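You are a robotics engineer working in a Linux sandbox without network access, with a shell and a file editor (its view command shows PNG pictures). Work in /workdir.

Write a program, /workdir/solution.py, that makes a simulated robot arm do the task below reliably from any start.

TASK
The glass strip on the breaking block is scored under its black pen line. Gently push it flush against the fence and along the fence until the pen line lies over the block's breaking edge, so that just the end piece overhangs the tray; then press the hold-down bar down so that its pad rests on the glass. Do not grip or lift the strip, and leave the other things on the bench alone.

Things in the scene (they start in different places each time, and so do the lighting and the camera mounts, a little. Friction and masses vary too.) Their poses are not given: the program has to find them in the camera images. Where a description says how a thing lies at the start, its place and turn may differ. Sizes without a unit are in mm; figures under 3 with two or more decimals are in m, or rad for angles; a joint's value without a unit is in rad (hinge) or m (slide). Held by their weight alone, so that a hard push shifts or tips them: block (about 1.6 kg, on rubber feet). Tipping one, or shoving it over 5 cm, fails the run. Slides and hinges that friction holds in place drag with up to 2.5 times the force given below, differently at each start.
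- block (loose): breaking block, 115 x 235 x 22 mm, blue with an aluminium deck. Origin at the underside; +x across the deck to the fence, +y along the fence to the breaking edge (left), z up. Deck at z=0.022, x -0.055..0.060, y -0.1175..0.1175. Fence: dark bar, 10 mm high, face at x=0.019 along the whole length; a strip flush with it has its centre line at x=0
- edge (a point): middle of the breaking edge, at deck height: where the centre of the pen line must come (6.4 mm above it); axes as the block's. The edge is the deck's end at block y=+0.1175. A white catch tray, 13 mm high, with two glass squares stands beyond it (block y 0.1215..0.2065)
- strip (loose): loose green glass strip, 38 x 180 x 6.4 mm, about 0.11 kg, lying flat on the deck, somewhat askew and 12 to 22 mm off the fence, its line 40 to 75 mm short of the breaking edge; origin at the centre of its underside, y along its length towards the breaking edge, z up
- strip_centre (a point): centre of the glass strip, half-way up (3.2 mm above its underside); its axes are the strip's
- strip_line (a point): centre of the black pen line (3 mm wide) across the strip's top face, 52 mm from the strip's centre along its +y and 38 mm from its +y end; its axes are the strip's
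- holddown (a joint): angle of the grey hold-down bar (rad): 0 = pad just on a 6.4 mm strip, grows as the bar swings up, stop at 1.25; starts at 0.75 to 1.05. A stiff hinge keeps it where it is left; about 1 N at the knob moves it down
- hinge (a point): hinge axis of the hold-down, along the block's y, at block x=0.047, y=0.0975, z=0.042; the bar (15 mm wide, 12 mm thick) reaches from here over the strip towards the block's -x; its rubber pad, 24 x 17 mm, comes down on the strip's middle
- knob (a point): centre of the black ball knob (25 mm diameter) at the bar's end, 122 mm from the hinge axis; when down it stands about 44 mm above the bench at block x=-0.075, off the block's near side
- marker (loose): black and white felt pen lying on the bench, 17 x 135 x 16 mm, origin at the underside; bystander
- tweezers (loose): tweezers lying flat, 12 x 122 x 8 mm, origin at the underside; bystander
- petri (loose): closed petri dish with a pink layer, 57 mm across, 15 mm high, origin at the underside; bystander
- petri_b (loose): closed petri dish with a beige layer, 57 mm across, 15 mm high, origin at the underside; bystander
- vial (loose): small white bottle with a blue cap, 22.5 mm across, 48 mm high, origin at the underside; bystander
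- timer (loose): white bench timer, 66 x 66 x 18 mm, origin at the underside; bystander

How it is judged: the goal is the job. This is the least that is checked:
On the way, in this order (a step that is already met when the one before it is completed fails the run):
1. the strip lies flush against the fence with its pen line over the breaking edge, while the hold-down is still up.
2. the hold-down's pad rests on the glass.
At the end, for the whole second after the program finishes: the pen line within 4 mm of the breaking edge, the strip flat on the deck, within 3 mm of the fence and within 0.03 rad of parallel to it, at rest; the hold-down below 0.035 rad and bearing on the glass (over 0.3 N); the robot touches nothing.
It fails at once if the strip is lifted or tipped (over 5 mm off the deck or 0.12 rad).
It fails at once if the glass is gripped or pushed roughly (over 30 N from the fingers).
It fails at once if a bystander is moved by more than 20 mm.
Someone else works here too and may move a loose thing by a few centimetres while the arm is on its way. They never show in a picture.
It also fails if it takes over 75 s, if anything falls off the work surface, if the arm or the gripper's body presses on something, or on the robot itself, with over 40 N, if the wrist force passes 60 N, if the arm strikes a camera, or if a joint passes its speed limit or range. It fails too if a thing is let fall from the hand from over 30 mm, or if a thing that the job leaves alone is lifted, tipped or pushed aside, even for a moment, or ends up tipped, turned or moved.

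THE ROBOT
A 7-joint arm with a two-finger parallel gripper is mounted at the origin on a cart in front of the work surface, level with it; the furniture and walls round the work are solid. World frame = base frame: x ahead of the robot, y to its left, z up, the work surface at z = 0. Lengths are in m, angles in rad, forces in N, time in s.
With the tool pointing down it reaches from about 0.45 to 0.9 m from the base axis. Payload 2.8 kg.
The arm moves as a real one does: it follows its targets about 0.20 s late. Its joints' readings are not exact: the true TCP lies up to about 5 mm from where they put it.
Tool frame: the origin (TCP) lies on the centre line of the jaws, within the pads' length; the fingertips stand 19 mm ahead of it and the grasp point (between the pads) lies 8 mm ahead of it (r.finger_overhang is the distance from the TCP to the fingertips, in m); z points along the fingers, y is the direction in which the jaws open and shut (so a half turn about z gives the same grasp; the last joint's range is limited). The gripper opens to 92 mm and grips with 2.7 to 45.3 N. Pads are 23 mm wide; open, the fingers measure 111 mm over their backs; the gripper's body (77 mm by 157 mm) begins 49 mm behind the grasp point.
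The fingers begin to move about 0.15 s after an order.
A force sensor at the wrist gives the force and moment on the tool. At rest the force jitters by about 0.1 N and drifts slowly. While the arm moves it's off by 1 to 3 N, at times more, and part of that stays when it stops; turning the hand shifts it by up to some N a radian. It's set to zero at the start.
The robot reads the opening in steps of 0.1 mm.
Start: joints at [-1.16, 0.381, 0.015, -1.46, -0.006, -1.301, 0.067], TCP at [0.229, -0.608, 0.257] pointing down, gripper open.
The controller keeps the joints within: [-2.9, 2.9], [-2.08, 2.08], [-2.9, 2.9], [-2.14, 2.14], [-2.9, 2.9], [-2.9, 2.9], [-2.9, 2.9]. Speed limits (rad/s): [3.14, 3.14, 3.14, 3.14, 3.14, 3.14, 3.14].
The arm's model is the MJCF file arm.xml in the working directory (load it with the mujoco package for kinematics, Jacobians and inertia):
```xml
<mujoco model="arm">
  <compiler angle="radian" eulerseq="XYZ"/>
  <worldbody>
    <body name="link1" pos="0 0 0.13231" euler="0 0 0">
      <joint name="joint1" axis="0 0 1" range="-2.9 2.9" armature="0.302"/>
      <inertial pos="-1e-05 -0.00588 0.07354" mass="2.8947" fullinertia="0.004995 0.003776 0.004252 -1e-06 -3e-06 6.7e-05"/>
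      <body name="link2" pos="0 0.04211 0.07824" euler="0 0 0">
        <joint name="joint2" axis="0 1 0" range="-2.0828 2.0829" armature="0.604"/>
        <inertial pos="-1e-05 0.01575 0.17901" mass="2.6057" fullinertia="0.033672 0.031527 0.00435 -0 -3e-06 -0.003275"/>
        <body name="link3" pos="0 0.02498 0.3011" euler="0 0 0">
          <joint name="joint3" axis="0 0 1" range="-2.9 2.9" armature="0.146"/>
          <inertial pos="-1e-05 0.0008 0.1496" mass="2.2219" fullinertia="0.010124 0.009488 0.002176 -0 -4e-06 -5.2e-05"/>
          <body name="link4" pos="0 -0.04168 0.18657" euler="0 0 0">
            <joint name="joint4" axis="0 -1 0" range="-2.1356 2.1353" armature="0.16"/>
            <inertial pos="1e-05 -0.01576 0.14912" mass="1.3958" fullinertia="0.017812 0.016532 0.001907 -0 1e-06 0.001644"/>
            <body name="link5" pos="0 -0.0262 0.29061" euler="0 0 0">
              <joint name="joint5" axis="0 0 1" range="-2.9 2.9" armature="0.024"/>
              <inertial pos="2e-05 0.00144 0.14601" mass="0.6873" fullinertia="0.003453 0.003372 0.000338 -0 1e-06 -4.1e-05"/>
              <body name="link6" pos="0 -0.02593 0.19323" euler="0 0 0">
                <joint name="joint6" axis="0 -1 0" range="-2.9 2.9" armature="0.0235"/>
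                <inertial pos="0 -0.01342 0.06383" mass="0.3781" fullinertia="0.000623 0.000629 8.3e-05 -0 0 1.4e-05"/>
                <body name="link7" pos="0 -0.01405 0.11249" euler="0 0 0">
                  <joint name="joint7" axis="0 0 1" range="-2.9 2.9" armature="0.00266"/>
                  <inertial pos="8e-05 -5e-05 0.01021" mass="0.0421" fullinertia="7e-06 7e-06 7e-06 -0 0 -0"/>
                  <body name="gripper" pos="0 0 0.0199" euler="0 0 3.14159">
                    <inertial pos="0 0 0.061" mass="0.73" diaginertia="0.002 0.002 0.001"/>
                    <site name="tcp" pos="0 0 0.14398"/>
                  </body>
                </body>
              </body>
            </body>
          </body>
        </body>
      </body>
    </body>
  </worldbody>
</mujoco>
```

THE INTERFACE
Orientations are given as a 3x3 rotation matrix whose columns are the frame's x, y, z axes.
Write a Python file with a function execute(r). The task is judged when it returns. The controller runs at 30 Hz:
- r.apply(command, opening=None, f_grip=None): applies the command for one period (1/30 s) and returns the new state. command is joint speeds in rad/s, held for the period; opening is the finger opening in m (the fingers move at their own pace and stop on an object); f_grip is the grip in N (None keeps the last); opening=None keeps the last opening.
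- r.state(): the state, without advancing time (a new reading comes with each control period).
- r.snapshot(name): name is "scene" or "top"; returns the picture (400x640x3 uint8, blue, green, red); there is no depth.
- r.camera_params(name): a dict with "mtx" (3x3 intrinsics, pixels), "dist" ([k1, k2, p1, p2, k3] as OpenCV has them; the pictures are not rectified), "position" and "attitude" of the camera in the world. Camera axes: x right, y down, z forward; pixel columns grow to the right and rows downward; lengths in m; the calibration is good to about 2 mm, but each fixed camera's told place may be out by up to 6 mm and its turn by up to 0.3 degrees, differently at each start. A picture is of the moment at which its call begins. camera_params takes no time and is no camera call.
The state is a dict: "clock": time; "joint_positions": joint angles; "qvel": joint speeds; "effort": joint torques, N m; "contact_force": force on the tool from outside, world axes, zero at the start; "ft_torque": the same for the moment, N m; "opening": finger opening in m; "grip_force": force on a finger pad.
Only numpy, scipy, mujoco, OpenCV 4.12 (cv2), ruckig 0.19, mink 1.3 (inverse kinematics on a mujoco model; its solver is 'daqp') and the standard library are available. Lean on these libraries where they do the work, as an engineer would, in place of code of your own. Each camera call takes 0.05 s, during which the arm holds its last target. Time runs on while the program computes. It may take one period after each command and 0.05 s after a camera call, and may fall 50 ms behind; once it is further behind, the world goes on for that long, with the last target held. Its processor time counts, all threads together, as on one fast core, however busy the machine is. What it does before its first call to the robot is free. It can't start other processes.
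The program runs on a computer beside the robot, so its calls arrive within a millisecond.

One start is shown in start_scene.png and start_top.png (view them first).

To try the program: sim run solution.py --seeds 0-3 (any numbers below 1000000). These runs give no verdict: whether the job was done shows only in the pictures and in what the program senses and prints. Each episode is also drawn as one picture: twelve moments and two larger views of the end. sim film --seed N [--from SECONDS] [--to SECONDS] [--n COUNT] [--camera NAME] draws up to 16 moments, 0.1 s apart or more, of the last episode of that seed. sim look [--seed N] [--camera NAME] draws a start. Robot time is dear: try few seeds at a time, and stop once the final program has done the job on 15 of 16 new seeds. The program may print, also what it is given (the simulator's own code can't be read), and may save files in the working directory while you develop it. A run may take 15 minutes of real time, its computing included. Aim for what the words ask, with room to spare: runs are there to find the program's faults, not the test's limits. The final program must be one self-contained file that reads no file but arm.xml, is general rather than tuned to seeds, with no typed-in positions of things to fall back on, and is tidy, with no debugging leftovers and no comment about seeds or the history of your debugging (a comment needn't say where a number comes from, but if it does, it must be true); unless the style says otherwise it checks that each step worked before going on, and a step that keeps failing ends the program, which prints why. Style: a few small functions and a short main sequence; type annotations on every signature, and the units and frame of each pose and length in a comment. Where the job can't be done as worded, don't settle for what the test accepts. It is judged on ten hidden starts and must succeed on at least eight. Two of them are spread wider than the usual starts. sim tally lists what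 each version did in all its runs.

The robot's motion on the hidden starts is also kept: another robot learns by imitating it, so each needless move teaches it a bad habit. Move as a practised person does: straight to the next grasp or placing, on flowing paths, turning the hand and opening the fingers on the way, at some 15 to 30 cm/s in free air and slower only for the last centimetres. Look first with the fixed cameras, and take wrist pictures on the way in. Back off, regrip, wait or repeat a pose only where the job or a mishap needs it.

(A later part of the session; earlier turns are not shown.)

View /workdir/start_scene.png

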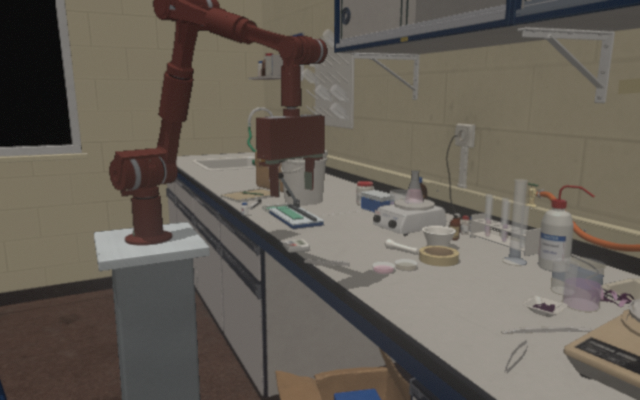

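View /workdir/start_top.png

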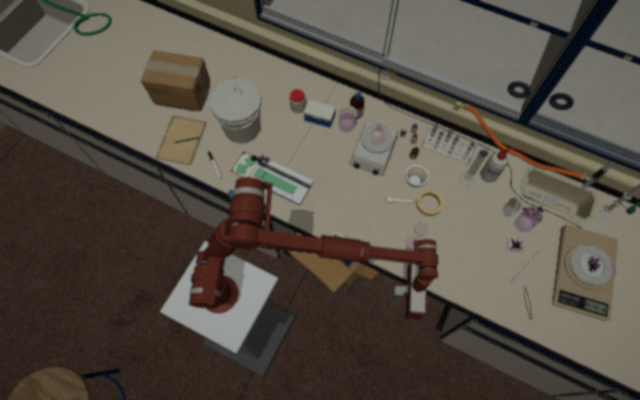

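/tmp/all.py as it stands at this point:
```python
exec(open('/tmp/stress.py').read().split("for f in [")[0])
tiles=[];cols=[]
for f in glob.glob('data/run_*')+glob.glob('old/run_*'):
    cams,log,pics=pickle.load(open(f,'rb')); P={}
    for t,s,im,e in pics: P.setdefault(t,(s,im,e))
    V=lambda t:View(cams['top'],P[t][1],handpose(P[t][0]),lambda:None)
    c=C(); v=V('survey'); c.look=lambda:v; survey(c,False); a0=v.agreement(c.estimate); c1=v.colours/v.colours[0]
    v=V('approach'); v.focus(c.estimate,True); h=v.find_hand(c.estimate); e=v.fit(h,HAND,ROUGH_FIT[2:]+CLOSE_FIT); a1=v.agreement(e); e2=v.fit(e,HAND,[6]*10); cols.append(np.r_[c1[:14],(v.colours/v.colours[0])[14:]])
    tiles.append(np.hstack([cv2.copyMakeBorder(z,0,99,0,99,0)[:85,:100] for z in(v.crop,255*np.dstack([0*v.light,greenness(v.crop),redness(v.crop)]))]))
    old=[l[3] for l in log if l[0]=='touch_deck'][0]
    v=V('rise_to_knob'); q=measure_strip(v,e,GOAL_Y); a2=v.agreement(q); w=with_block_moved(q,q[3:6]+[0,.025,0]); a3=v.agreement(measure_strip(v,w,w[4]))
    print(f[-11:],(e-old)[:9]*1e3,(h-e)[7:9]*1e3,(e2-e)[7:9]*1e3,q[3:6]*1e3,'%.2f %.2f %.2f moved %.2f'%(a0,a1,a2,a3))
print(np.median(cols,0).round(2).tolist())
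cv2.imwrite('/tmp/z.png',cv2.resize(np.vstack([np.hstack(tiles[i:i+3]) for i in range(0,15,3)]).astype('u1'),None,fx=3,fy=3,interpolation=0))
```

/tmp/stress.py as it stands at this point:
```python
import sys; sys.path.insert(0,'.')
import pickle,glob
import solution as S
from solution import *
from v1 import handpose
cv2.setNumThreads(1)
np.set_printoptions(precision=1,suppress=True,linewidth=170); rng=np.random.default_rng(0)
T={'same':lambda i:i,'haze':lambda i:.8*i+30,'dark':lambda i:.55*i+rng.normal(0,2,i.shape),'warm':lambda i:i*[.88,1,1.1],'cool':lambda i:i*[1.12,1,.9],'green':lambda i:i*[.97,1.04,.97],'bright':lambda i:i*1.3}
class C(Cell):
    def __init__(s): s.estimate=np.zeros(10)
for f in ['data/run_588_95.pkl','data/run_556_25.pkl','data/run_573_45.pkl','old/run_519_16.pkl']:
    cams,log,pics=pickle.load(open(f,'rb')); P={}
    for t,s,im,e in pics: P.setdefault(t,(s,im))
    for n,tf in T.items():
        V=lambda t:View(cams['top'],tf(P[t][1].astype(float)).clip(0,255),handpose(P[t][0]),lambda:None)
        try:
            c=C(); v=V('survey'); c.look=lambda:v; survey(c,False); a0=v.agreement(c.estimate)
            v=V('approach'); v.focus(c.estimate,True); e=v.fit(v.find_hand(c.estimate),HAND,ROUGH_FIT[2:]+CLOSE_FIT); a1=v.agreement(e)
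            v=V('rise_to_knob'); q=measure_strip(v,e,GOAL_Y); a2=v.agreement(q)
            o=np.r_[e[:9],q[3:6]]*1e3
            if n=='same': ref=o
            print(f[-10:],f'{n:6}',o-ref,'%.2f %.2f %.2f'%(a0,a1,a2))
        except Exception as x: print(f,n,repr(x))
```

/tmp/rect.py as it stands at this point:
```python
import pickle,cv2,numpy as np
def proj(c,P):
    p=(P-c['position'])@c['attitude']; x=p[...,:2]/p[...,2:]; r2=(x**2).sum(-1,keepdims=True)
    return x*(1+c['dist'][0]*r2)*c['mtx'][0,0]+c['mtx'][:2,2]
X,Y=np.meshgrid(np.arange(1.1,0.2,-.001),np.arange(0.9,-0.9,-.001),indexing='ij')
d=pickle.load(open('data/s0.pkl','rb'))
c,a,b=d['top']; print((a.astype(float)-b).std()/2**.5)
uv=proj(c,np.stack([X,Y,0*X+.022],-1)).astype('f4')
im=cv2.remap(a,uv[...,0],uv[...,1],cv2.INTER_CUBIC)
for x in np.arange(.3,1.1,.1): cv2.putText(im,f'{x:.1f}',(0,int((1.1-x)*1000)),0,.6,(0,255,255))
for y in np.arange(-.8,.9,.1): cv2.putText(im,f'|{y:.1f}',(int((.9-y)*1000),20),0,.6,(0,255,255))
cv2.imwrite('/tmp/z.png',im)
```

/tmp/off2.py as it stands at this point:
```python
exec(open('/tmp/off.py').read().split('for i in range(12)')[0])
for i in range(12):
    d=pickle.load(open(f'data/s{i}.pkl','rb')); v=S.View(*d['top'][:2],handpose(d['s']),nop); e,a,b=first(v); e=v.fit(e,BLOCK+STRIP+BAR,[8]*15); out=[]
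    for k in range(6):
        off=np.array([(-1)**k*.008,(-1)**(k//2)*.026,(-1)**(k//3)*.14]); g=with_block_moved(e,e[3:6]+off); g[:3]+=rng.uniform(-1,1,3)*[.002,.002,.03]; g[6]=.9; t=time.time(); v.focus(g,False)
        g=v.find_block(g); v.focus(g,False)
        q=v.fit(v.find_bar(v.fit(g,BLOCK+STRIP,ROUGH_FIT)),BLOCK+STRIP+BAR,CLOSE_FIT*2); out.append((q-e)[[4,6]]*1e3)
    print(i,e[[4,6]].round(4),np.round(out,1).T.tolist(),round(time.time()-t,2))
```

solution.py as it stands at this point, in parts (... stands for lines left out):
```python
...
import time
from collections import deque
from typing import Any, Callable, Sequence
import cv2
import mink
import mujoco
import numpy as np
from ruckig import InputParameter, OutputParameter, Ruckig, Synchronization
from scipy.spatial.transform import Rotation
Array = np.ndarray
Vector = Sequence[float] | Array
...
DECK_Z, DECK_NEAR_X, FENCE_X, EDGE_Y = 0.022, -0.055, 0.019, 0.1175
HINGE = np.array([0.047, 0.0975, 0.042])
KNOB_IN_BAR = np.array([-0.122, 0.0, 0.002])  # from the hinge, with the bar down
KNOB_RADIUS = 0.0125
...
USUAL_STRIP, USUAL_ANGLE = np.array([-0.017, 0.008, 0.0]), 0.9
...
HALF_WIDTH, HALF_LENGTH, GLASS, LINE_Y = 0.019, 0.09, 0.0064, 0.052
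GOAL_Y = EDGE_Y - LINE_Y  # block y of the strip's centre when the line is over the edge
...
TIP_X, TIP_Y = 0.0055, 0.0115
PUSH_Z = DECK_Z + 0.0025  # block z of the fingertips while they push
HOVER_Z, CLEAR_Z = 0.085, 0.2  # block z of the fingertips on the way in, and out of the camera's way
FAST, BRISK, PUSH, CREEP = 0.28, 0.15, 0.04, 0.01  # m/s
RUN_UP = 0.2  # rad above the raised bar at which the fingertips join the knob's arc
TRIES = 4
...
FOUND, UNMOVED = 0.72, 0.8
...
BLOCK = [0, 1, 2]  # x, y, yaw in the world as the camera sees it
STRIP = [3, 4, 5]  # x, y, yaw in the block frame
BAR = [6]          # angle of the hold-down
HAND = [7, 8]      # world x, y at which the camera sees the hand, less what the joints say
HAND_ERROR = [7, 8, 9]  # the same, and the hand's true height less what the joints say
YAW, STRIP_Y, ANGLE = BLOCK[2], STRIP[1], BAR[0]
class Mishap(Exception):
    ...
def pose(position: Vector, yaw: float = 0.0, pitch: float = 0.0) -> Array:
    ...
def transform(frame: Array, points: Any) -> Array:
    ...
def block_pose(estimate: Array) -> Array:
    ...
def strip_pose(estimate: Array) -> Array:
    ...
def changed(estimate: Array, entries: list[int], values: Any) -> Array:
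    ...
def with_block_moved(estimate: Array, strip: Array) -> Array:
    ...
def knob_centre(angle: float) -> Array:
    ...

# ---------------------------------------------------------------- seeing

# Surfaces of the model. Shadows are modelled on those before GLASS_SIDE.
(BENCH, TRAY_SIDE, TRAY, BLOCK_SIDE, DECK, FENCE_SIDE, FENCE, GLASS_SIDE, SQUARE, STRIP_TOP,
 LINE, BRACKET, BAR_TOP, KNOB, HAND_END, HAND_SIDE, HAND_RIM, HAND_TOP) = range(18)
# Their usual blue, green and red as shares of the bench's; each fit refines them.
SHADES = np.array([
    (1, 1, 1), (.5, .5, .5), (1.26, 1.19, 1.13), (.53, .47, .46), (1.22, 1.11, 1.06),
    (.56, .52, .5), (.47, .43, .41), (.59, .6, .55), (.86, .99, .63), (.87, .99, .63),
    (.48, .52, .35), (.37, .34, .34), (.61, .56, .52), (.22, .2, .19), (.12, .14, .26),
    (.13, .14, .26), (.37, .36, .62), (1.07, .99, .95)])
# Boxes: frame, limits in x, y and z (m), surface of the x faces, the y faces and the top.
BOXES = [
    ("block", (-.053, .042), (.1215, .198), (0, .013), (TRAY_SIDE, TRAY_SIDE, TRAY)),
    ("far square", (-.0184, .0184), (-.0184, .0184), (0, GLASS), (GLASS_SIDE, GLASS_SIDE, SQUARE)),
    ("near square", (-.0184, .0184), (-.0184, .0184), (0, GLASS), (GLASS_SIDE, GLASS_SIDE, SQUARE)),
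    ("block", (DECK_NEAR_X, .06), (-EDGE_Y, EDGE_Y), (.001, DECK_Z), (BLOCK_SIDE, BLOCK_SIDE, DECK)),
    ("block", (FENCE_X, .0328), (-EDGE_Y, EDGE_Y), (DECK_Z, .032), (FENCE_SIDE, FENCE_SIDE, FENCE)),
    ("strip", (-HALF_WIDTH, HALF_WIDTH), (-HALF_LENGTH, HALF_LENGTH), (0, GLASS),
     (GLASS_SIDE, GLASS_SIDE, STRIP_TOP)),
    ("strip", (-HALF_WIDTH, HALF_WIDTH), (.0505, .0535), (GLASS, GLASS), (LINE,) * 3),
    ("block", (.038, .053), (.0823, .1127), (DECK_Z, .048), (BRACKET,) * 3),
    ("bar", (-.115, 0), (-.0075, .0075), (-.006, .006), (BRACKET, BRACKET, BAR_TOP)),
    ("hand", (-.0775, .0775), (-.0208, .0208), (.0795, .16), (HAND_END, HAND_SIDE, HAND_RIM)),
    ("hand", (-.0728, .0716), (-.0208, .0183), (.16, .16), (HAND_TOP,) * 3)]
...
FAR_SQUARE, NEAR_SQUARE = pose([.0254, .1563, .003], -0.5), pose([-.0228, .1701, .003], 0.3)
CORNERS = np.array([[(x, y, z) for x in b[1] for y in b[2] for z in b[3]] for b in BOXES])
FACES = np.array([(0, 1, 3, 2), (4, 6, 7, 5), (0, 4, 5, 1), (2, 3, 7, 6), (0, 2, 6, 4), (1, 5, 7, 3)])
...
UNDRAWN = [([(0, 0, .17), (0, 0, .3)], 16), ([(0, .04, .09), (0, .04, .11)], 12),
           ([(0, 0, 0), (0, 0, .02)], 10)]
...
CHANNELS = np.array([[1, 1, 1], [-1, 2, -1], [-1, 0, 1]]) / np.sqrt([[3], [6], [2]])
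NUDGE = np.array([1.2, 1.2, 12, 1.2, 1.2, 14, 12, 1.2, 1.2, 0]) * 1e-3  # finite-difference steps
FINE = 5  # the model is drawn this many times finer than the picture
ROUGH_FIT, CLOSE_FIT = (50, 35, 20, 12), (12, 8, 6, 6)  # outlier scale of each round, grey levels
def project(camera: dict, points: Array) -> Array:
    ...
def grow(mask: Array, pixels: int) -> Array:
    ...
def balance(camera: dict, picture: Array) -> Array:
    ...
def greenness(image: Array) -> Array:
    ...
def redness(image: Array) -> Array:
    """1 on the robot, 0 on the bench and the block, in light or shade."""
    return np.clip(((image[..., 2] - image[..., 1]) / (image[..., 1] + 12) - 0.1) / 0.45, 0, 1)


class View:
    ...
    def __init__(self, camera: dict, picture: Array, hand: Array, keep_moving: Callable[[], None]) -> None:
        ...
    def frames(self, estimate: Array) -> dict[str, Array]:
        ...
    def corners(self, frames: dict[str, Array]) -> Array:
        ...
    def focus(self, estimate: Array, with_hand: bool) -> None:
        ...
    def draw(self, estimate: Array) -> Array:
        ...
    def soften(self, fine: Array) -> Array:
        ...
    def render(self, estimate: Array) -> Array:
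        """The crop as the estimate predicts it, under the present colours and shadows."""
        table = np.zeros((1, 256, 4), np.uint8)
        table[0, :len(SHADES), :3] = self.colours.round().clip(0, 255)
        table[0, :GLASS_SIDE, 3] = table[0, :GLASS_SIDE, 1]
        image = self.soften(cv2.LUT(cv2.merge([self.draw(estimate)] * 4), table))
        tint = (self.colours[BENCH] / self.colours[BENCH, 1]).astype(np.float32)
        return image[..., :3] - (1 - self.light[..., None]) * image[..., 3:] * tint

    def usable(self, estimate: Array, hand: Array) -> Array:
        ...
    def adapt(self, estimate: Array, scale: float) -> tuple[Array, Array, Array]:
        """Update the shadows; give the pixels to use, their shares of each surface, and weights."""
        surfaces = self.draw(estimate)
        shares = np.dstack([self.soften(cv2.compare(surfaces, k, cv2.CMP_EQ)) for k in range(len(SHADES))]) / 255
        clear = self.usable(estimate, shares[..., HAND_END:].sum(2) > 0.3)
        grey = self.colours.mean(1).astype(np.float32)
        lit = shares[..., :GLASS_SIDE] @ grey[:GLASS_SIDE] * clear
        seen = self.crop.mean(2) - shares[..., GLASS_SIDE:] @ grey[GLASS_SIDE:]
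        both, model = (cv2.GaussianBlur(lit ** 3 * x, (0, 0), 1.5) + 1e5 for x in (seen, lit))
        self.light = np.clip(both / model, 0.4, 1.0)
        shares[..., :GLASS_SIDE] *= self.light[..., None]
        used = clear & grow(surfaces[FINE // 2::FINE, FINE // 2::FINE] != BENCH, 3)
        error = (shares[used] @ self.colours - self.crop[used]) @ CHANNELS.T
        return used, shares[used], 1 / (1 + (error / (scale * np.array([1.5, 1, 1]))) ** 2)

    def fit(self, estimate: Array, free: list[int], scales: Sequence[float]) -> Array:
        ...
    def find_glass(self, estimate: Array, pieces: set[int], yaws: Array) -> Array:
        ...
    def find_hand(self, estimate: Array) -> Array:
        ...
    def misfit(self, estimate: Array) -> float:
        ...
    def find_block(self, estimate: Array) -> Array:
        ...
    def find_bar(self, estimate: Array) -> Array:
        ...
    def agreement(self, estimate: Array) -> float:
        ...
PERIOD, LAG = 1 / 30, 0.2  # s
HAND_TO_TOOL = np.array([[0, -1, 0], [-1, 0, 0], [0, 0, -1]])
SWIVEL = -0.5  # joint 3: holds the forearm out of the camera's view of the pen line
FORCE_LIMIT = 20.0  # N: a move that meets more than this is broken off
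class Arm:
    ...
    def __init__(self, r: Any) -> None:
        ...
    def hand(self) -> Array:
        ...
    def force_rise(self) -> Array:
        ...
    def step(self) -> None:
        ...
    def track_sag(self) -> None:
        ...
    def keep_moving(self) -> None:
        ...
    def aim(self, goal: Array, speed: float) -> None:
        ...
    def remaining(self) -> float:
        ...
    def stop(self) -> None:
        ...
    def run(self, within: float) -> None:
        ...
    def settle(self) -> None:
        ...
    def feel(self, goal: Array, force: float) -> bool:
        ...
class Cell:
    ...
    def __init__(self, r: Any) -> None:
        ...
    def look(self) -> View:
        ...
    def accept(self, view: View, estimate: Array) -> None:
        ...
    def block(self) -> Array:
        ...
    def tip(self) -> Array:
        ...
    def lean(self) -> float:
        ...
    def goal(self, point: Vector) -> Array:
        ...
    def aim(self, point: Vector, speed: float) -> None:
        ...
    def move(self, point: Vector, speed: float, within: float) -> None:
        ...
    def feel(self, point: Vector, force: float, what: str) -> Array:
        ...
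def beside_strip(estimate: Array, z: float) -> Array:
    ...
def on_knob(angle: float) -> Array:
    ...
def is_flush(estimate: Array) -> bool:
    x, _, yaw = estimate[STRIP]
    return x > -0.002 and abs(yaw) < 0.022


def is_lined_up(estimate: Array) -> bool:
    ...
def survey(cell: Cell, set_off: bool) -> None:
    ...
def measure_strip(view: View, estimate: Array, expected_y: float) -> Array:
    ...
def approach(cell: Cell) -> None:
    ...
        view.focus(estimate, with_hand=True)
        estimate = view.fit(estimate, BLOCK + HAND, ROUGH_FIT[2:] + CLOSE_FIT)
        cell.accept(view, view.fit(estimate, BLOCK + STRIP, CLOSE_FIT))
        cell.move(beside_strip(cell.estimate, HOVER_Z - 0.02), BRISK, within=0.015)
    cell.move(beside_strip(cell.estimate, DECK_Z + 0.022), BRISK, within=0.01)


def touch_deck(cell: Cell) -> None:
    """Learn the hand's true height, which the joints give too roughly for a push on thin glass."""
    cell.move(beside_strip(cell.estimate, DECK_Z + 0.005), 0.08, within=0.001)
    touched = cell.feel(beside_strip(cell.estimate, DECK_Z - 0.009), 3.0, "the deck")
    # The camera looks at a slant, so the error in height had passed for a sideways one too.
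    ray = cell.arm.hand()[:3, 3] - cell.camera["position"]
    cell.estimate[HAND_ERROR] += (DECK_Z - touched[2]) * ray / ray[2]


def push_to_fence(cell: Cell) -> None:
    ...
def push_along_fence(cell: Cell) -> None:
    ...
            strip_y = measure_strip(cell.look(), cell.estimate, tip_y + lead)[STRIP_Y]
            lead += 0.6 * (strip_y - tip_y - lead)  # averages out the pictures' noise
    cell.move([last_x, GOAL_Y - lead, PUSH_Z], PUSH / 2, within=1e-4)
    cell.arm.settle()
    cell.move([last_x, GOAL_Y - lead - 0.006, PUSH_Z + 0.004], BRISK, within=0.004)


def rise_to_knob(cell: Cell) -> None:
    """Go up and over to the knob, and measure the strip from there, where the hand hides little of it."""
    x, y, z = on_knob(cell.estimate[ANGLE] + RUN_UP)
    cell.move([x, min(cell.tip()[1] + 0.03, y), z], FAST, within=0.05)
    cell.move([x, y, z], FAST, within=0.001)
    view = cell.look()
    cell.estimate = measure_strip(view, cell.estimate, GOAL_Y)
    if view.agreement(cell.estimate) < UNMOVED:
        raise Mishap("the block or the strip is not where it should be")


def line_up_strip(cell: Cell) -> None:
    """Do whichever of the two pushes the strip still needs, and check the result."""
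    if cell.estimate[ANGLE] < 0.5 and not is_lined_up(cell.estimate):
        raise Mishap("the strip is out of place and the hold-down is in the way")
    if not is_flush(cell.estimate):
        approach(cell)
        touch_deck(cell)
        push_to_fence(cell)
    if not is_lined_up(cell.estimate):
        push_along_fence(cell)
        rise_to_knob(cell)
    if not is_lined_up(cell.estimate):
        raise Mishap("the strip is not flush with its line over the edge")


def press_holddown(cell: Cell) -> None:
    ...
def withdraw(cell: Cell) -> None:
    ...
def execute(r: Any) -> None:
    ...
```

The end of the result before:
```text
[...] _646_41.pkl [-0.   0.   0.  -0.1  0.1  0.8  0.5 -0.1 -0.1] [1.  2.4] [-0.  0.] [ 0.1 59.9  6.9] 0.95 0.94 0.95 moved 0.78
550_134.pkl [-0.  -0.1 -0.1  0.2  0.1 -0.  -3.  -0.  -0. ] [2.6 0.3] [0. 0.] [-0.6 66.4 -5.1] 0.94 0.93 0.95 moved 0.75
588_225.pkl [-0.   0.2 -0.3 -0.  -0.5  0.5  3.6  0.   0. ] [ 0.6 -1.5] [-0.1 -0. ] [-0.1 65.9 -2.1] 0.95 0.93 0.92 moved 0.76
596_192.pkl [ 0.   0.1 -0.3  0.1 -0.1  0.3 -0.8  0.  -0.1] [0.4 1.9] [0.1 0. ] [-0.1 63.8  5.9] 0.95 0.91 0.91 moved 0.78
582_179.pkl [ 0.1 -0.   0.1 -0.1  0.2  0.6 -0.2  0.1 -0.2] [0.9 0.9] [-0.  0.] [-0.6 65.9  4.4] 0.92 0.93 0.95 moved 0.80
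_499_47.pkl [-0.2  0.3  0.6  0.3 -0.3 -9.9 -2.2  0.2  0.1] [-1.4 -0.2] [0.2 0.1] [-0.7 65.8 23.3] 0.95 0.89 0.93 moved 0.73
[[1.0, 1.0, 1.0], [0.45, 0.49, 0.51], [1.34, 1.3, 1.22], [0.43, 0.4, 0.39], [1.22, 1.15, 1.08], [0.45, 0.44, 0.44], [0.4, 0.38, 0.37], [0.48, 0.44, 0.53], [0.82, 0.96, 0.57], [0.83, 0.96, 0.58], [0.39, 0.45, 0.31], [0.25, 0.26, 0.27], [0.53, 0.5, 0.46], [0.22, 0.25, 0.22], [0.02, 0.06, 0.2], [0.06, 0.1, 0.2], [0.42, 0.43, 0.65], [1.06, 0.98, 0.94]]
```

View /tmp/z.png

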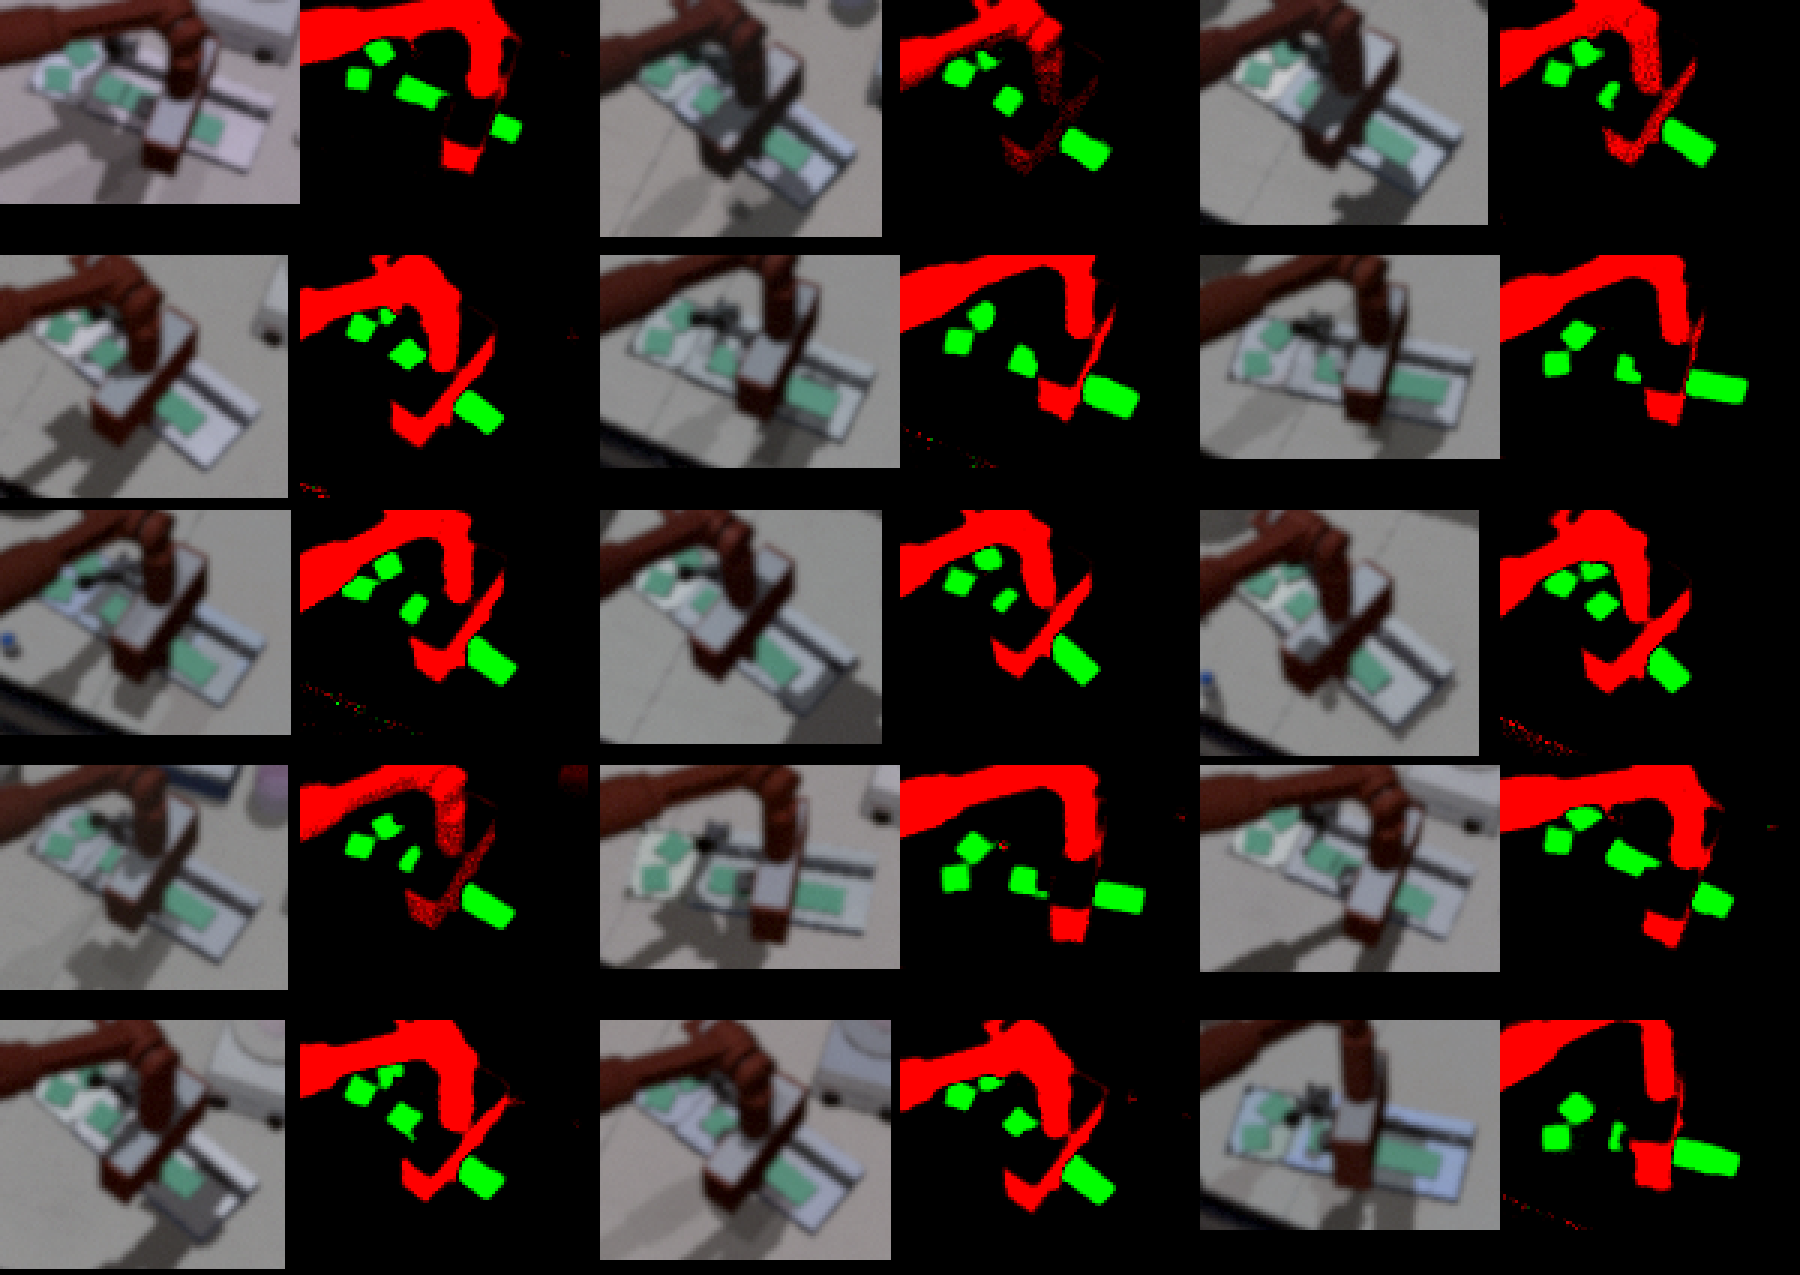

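```bash
cd /workdir; export OPENBLAS_NUM_THREADS=1; python - <<'E'
s=open('solution.py').read()
def rep(a,b):
    global s
    assert a in s,a
    s=s.replace(a,b)
rep("- 0.1) / 0.45, 0, 1)","- 0.05) / 0.4, 0, 1)")
rep("0.72, 0.8\n","0.72, 0.83\n")
a=s.index("SHADES = ");b=s.index("# Boxes:")
s=s[:a]+'''SHADES = np.array([
    (1, 1, 1), (.5, .5, .5), (1.3, 1.27, 1.2), (.43, .4, .39), (1.22, 1.15, 1.08), (.45, .44, .44),
    (.4, .38, .37), (.48, .52, .48), (.82, .96, .57), (.83, .96, .58), (.39, .45, .31), (.25, .26, .27),
    (.53, .5, .46), (.15, .15, .15), (.03, .06, .2), (.06, .1, .2), (.42, .43, .65), (1.06, .98, .94)])
'''+s[b:]
open('solution.py','w').write(s)
E
cat > /tmp/one.py <<'E'
exec(open('/tmp/stress.py').read().split("for f in [")[0])
rows=[]
for f in ['old/run_499_47.pkl','data/run_588_231.pkl']:
    cams,log,pics=pickle.load(open(f,'rb')); t,s,im,e=[p for p in pics if p[0]=='rise_to_knob'][0]
    v=View(cams['top'],im,handpose(s),lambda:None); q=measure_strip(v,e,GOAL_Y); print(q[3:6]*1e3,v.fit(q,STRIP,[6]*10)[3:6]*1e3,v.colours[7:11].round())
    u=v.adapt(q,6)[0]; r=v.render(q); rows.append(np.hstack([cv2.copyMakeBorder(z.astype('f4'),0,99,0,99,0)[:65,:100] for z in(v.crop,r*(.5+.5*u[...,None]),128+3*(v.crop-r)*u[...,None])]))
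cv2.imwrite('/tmp/z.png',cv2.resize(np.vstack(rows).clip(0,255).astype('u1'),None,fx=6,fy=6,interpolation=0))
E
python /tmp/one.py
```

View /tmp/z.png

```text
[-1.  66.4 25.4] [-1.6 66.3 36.4] [[  7.  40.  76.]
 [120. 138.  84.]
 [119. 138.  83.]
 [ 50.  47.  38.]]
[ -0.9  66.2 -10.1] [-0.9 66.5 -6.7] [[ 51.  52.  63.]
 [121. 139.  82.]
 [118. 138.  81.]
 [ 54.  69.  36.]]
```

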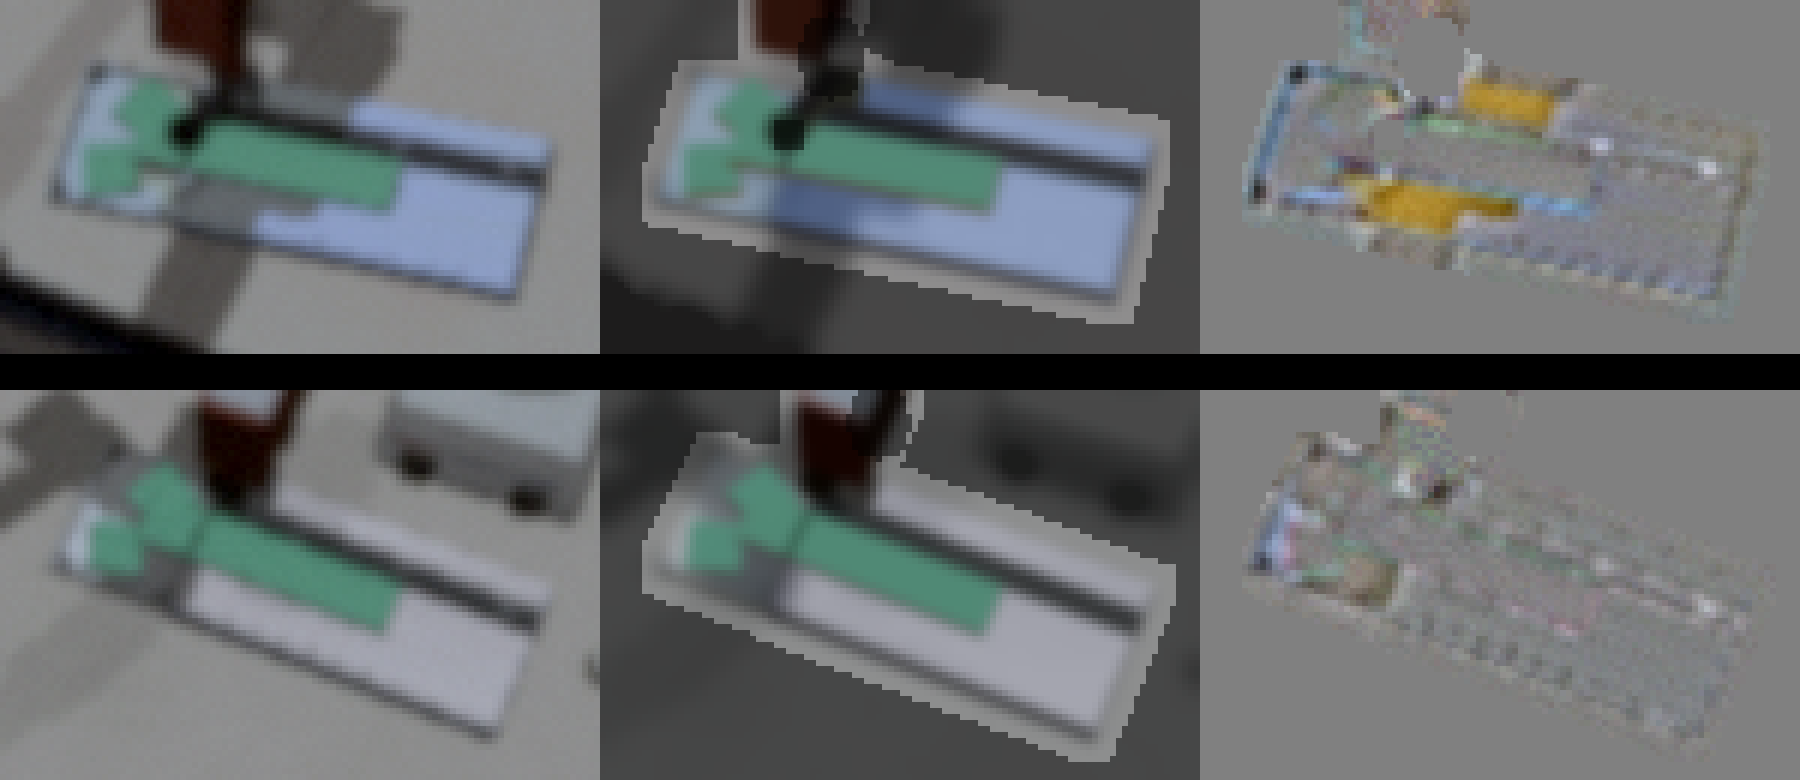

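```bash
cd /workdir; export OPENBLAS_NUM_THREADS=1; python - <<'E'
s=open('solution.py').read()
def rep(a,b):
    global s
    assert a in s,a
    s=s.replace(a,b)
rep("shares[used], 1 / (1 +","shares[used], TRUST / (1 +")
rep("NUDGE = ","TRUST = np.array([1.0, 1.0, 0.1])  # of each row: coloured lamps tint the shadows from blue to yellow\nNUDGE = ")
rep("""        tint = (self.colours[BENCH] / self.colours[BENCH, 1]).astype(np.float32)
""","")
rep(" * image[..., 3:] * tint"," * image[..., 3:]")
open('solution.py','w').write(s)
E
cat > /tmp/one.py <<'E'
exec(open('/tmp/stress.py').read().split("for f in [")[0])
D=[pickle.load(open(f,'rb')) for f in glob.glob('*/run_*')]
for tr in([1,1,1],[1,1,.1],[.3,1,.1],[.1,1,.02],[1,1,.01]):
    S.TRUST=np.array(tr); o=[];p=[]
    for cams,log,pics in D:
        for t,s,im,e in pics:
            v=View(cams['top'],im,handpose(s),lambda:None)
            if t=='rise_to_knob': o.append(measure_strip(v,e,GOAL_Y)[3:6]*1e3)
    o=np.array(o); print(tr,'x',o[:,0].mean().round(2),o[:,0].std().round(2),o[:,0].min().round(1),'yaw',o[:,2].std().round(1),np.abs(o[:,2]).max().round(1),o[:,1])
E
python /tmp/one.py
```

```text
[1, 1, 1] x -0.2 0.52 -1.0 yaw 7.3 25.7 [66.2 67.  64.7 66.  66.9 65.8 64.7 65.2 70.1 64.6 59.8 65.1 66.3 66.7 64.  66.  66.5]
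[1, 1, 0.1] x -0.16 0.51 -1.0 yaw 6.4 19.2 [66.3 66.9 65.2 66.1 66.9 65.8 64.9 65.5 70.1 64.2 60.  65.3 66.5 65.8 64.9 65.9 66. ]
[0.3, 1, 0.1] x -0.05 0.46 -0.8 yaw 5.1 18.2 [66.6 66.7 65.6 66.1 67.1 66.2 65.2 64.6 70.7 63.9 60.  65.  66.6 66.2 64.6 65.8 66.5]
[0.1, 1, 0.02] x 0.14 0.42 -0.5 yaw 4.4 15.7 [66.8 66.4 65.4 66.1 67.1 66.6 65.3 63.6 70.6 63.7 59.5 65.1 66.7 66.6 65.6 66.  66.6]
[1, 1, 0.01] x -0.2 0.49 -1.1 yaw 6.1 18.6 [66.3 66.9 65.9 66.  66.9 65.9 64.9 65.7 69.8 63.9 59.8 65.4 66.5 66.2 65.1 66.1 66.1]
```

```bash
cd /workdir; export OPENBLAS_NUM_THREADS=1; sed -i 's/^TRUST = .*/TRUST = np.array([0.4, 1.0, 0.1])  # of each row: shadows upset the first, coloured lamps the last/; s/abs(yaw) < 0.022/abs(yaw) < 0.024/' solution.py; python /tmp/all.py | head -15; python /tmp/stress.py | grep -e dark -e Mis
cat > /tmp/st.py <<'E'
exec(open('/tmp/stress.py').read().split("for f in [")[0])
for i in range(12):
    d=pickle.load(open(f'data/s{i}.pkl','rb')); c=C(); v=View(*d['top'][:2],handpose(d['s']),lambda:None); c.look=lambda:v; survey(c,False); print(i,c.estimate[:7]*1e3,round(v.agreement(c.estimate),2))
print('moved block, re-found from the approach picture')
for f in glob.glob('*/run_*'):
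    cams,log,pics=pickle.load(open(f,'rb')); t,s,im,e0=[p for p in pics if p[0]=='approach'][0]; e0=pics[0][3]*0+[l[3] for l in log if l[0]=='touch_deck'][0]
    v=View(cams['top'],im,handpose(s),lambda:None); a=rng.uniform(0,6.3); e=e0.copy(); e[:3]+=[.02*np.cos(a),.02*np.sin(a),rng.uniform(-.1,.1)]; e[7:]=0
    v.focus(e,True); e=v.fit(v.find_hand(e),HAND,ROUGH_FIT[2:]+CLOSE_FIT); a1=v.agreement(e)
    e=v.find_glass(e,{STRIP_TOP,SQUARE},e[2]+np.arange(-.36,.37,.03)); v.focus(e,True); e=v.fit(v.fit(e,BLOCK+HAND,ROUGH_FIT[2:]+CLOSE_FIT),BLOCK+STRIP,CLOSE_FIT)
    print(round(a1,2),round(v.agreement(e),2),(e-e0)[:9]*1e3)
E
python /tmp/st.py
```

```text
588_231.pkl [-0.   0.  -0.1  0.1 -0.4 -1.3 10.1 -0.1  0. ] [ 1.1 -1. ] [0.1 0. ] [-0.7 66.4 -7.3] 0.95 0.93 0.94 moved 0.75
_588_95.pkl [-0.   0.   0.3 -0.1 -0.1 -2.4  0.  -2.2 -1.6] [3.5 1.2] [0.2 0.4] [ 0.2 66.6  0.1] 0.95 0.93 0.94 moved 0.79
_573_45.pkl [ 0.   0.   0.1  0.   0.3  3.   0.2 -0.  -0.1] [ 0.2 -0.5] [ 0. -0.] [ 0.8 64.7  3.3] 0.94 0.91 0.93 moved 0.78
552_128.pkl [ 0.  -0.   0.2  0.   0.1 -0.  -0.6 -0.  -0. ] [-1.1 -0.6] [0. 0.] [ 0.3 65.7  4. ] 0.94 0.93 0.94 moved 0.79
_516_80.pkl [ 0.   0.   0.3 -0.2  0.1 -1.3 -1.8  0.  -0.1] [-1.2  0.3] [ 0. -0.] [ 0.2 67.1 -0.9] 0.96 0.94 0.94 moved 0.76
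_556_25.pkl [-0.  -0.1  0.8 -0.1  0.2 -1.   1.4 -0.   0.1] [2.4 2.8] [0.1 0. ] [ 0.1 66.2  0.4] 0.95 0.93 0.95 moved 0.76
_501_16.pkl [-0.1 -0.2  0.9 -0.2  0.3  2.9  1.   0.  -0. ] [0.4 0.6] [ 0.  -0.1] [-0.7 65.2  3.8] 0.93 0.91 0.92 moved 0.72
_583_62.pkl [ 0.1  0.3  1.8  0.  -0.2 -0.9 -3.6 -0.  -0.1] [3.1 0.4] [-0. -0.] [-0.3 64.6 -3.5] 0.95 0.92 0.92 moved 0.75
_519_16.pkl [-0.1 -0.  -0.2 -0.1 -0.2 -0.7  1.2 -0.1  0. ] [ 0.7 -0.3] [-0.1 -0. ] [ 0.7 70.3  4.4] 0.95 0.95 0.95 moved 0.81
_646_41.pkl [ 0.1  0.   0.5 -0.1  0.   0.2  0.2 -0.1 -0.2] [1.  2.4] [0. 0.] [ 0.1 59.5  4.8] 0.95 0.93 0.95 moved 0.77
550_134.pkl [-0.1  0.1 -0.3  0.1 -0.2  0.9 15.3  0.  -0. ] [2.6 0.3] [-0.  0.] [-0.5 66.3 -3.3] 0.96 0.94 0.95 moved 0.76
588_225.pkl [-0.   0.1  0.2  0.2  0.1  1.9  1.5  0.1  0. ] [ 0.6 -1.6] [-0.2 -0.1] [-0.1 66.2 -0.7] 0.96 0.93 0.93 moved 0.76
596_192.pkl [ 0.   0.1 -0.5  0.1 -0.1  1.1  1.6  0.1 -0.1] [0.4 1.9] [-0.  -0.1] [-0.1 65.   2.4] 0.96 0.91 0.91 moved 0.78
582_179.pkl [-0.  -0.  -0.1 -0.3 -0.1  4.6  0.3  0.1 -0.2] [0.9 1. ] [ 0. -0.] [-0.4 65.9  5.8] 0.93 0.93 0.95 moved 0.79
_499_47.pkl [ -0.2   0.4   0.9   0.2  -0.4 -10.8  -1.4   0.1   0.1] [-1.3 -0.2] [0.2 0.1] [-0.5 65.7 16.5] 0.95 0.90 0.93 moved 0.74
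588_95.pkl dark   [-0.   0.   0.2 -0.   0.1  1.2  2.4  0.   0.3 -0.2  0.4 -0.5] 0.84 0.78 0.82
556_25.pkl dark   [ 0.   0.  -0.   0.1  0.   0.7  0.6 -0.  -0.  -0.2 -0.3  2.3] 0.90 0.86 0.90
573_45.pkl dark   [ 0.  -0.1  0.1 -0.1  0.1 -1.7  0.5  0.  -0.  -0.1  0.8 -3. ] 0.84 0.76 0.81
519_16.pkl dark   [ 0.1 -0.1  0.7 -0.1  0.1  1.3 -2.   0.   0.1 -0.  -0.4 -4.3] 0.86 0.81 0.86
0 [ 550.6 -134.6  264.8  -19.6    4.7  -21.6  928.7] 0.96
1 [ 596.3 -192.6 -296.2  -14.7   22.8   45.9  923.3] 0.96
2 [ 588.3 -225.9   50.2  -22.3    6.5  -72.   969.2] 0.96
3 [ 583.5  -62.  -248.9  -17.    16.1  -91.3  833.8] 0.95
4 [ 501.   -16.9 -134.4  -22.6    3.7  -94.2  769.6] 0.93
5 [ 582.5 -179.4 -259.6  -16.9    4.2  -60.  1004.7] 0.93
6 [ 532.5 -173.4  157.9  -14.5   22.7   86.7  765.1] 0.95
7 [499.1 -47.4 169.6 -14.4   4.8 -29.9 789.7] 0.95
8 [646.6 -41.2 -75.3 -12.2  12.1 -34.  946.7] 0.95
9 [ 494.8  -99.5 -164.2  -19.8   21.2   63.5  992.4] 0.96
10 [ 518.8  -16.3 -287.8  -20.1   23.7  -69.8 1047.7] 0.95
11 [ 558.8 -238.  -216.5  -18.2   -5.3   68.5  878.8] 0.94
moved block, re-found from the approach picture
0.31 0.92 [ 0.1  0.4  0.2 -0.  -0.6 -1.5  0.  -0.1  0. ]
0.35 0.92 [  0.4   0.4   1.1   0.2  -0.3 -15.    0.   -2.5  -1.7]
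0.22 0.92 [ 0.7  0.5  3.8 -0.  -0.  -8.2  0.  -0.1 -0.1]
0.31 0.93 [ 0.4  1.1  0.7 -0.2 -0.5  1.7  0.   0.  -0. ]
0.2 0.94 [ 0.2  0.1  0.3 -0.1  0.1 -8.7  0.   0.1 -0.1]
0.4 0.94 [  0.1   0.2   0.    0.2   0.3 -13.6   0.   -0.    0.1]
0.32 0.91 [-0.  -0.2 -1.1  0.2  0.4  3.8  0.   0.   0. ]
0.39 0.91 [ 0.5  1.   0.1  0.2 -0.8 -3.5  0.  -0.  -0.1]
0.23 0.96 [-0.3  0.2  1.  -0.3 -0.9 -3.2  0.  -0.   0.1]
0.31 0.94 [ 0.2 -0.2 -0.1 -0.4  0.4 -1.5  0.  -0.1 -0.2]
0.36 0.93 [ 0.1  0.3 -1.3  0.2 -0.1 -2.6  0.  -0.  -0. ]
0.32 0.93 [ 0.1  0.4 -1.8  0.6 -0.2  3.2  0.   0.   0. ]
0.36 0.93 [ 0.1  0.4 -4.8  0.5 -0.8 -8.2  0.   0.1 -0.1]
0.35 0.93 [ 0.2  0.4 -2.1 -0.2  0.2 -1.9  0.   0.1 -0.3]
0.37 0.91 [-0.  -0.1  0.6  0.8  0.5 -8.   0.   0.1  0.1]
```

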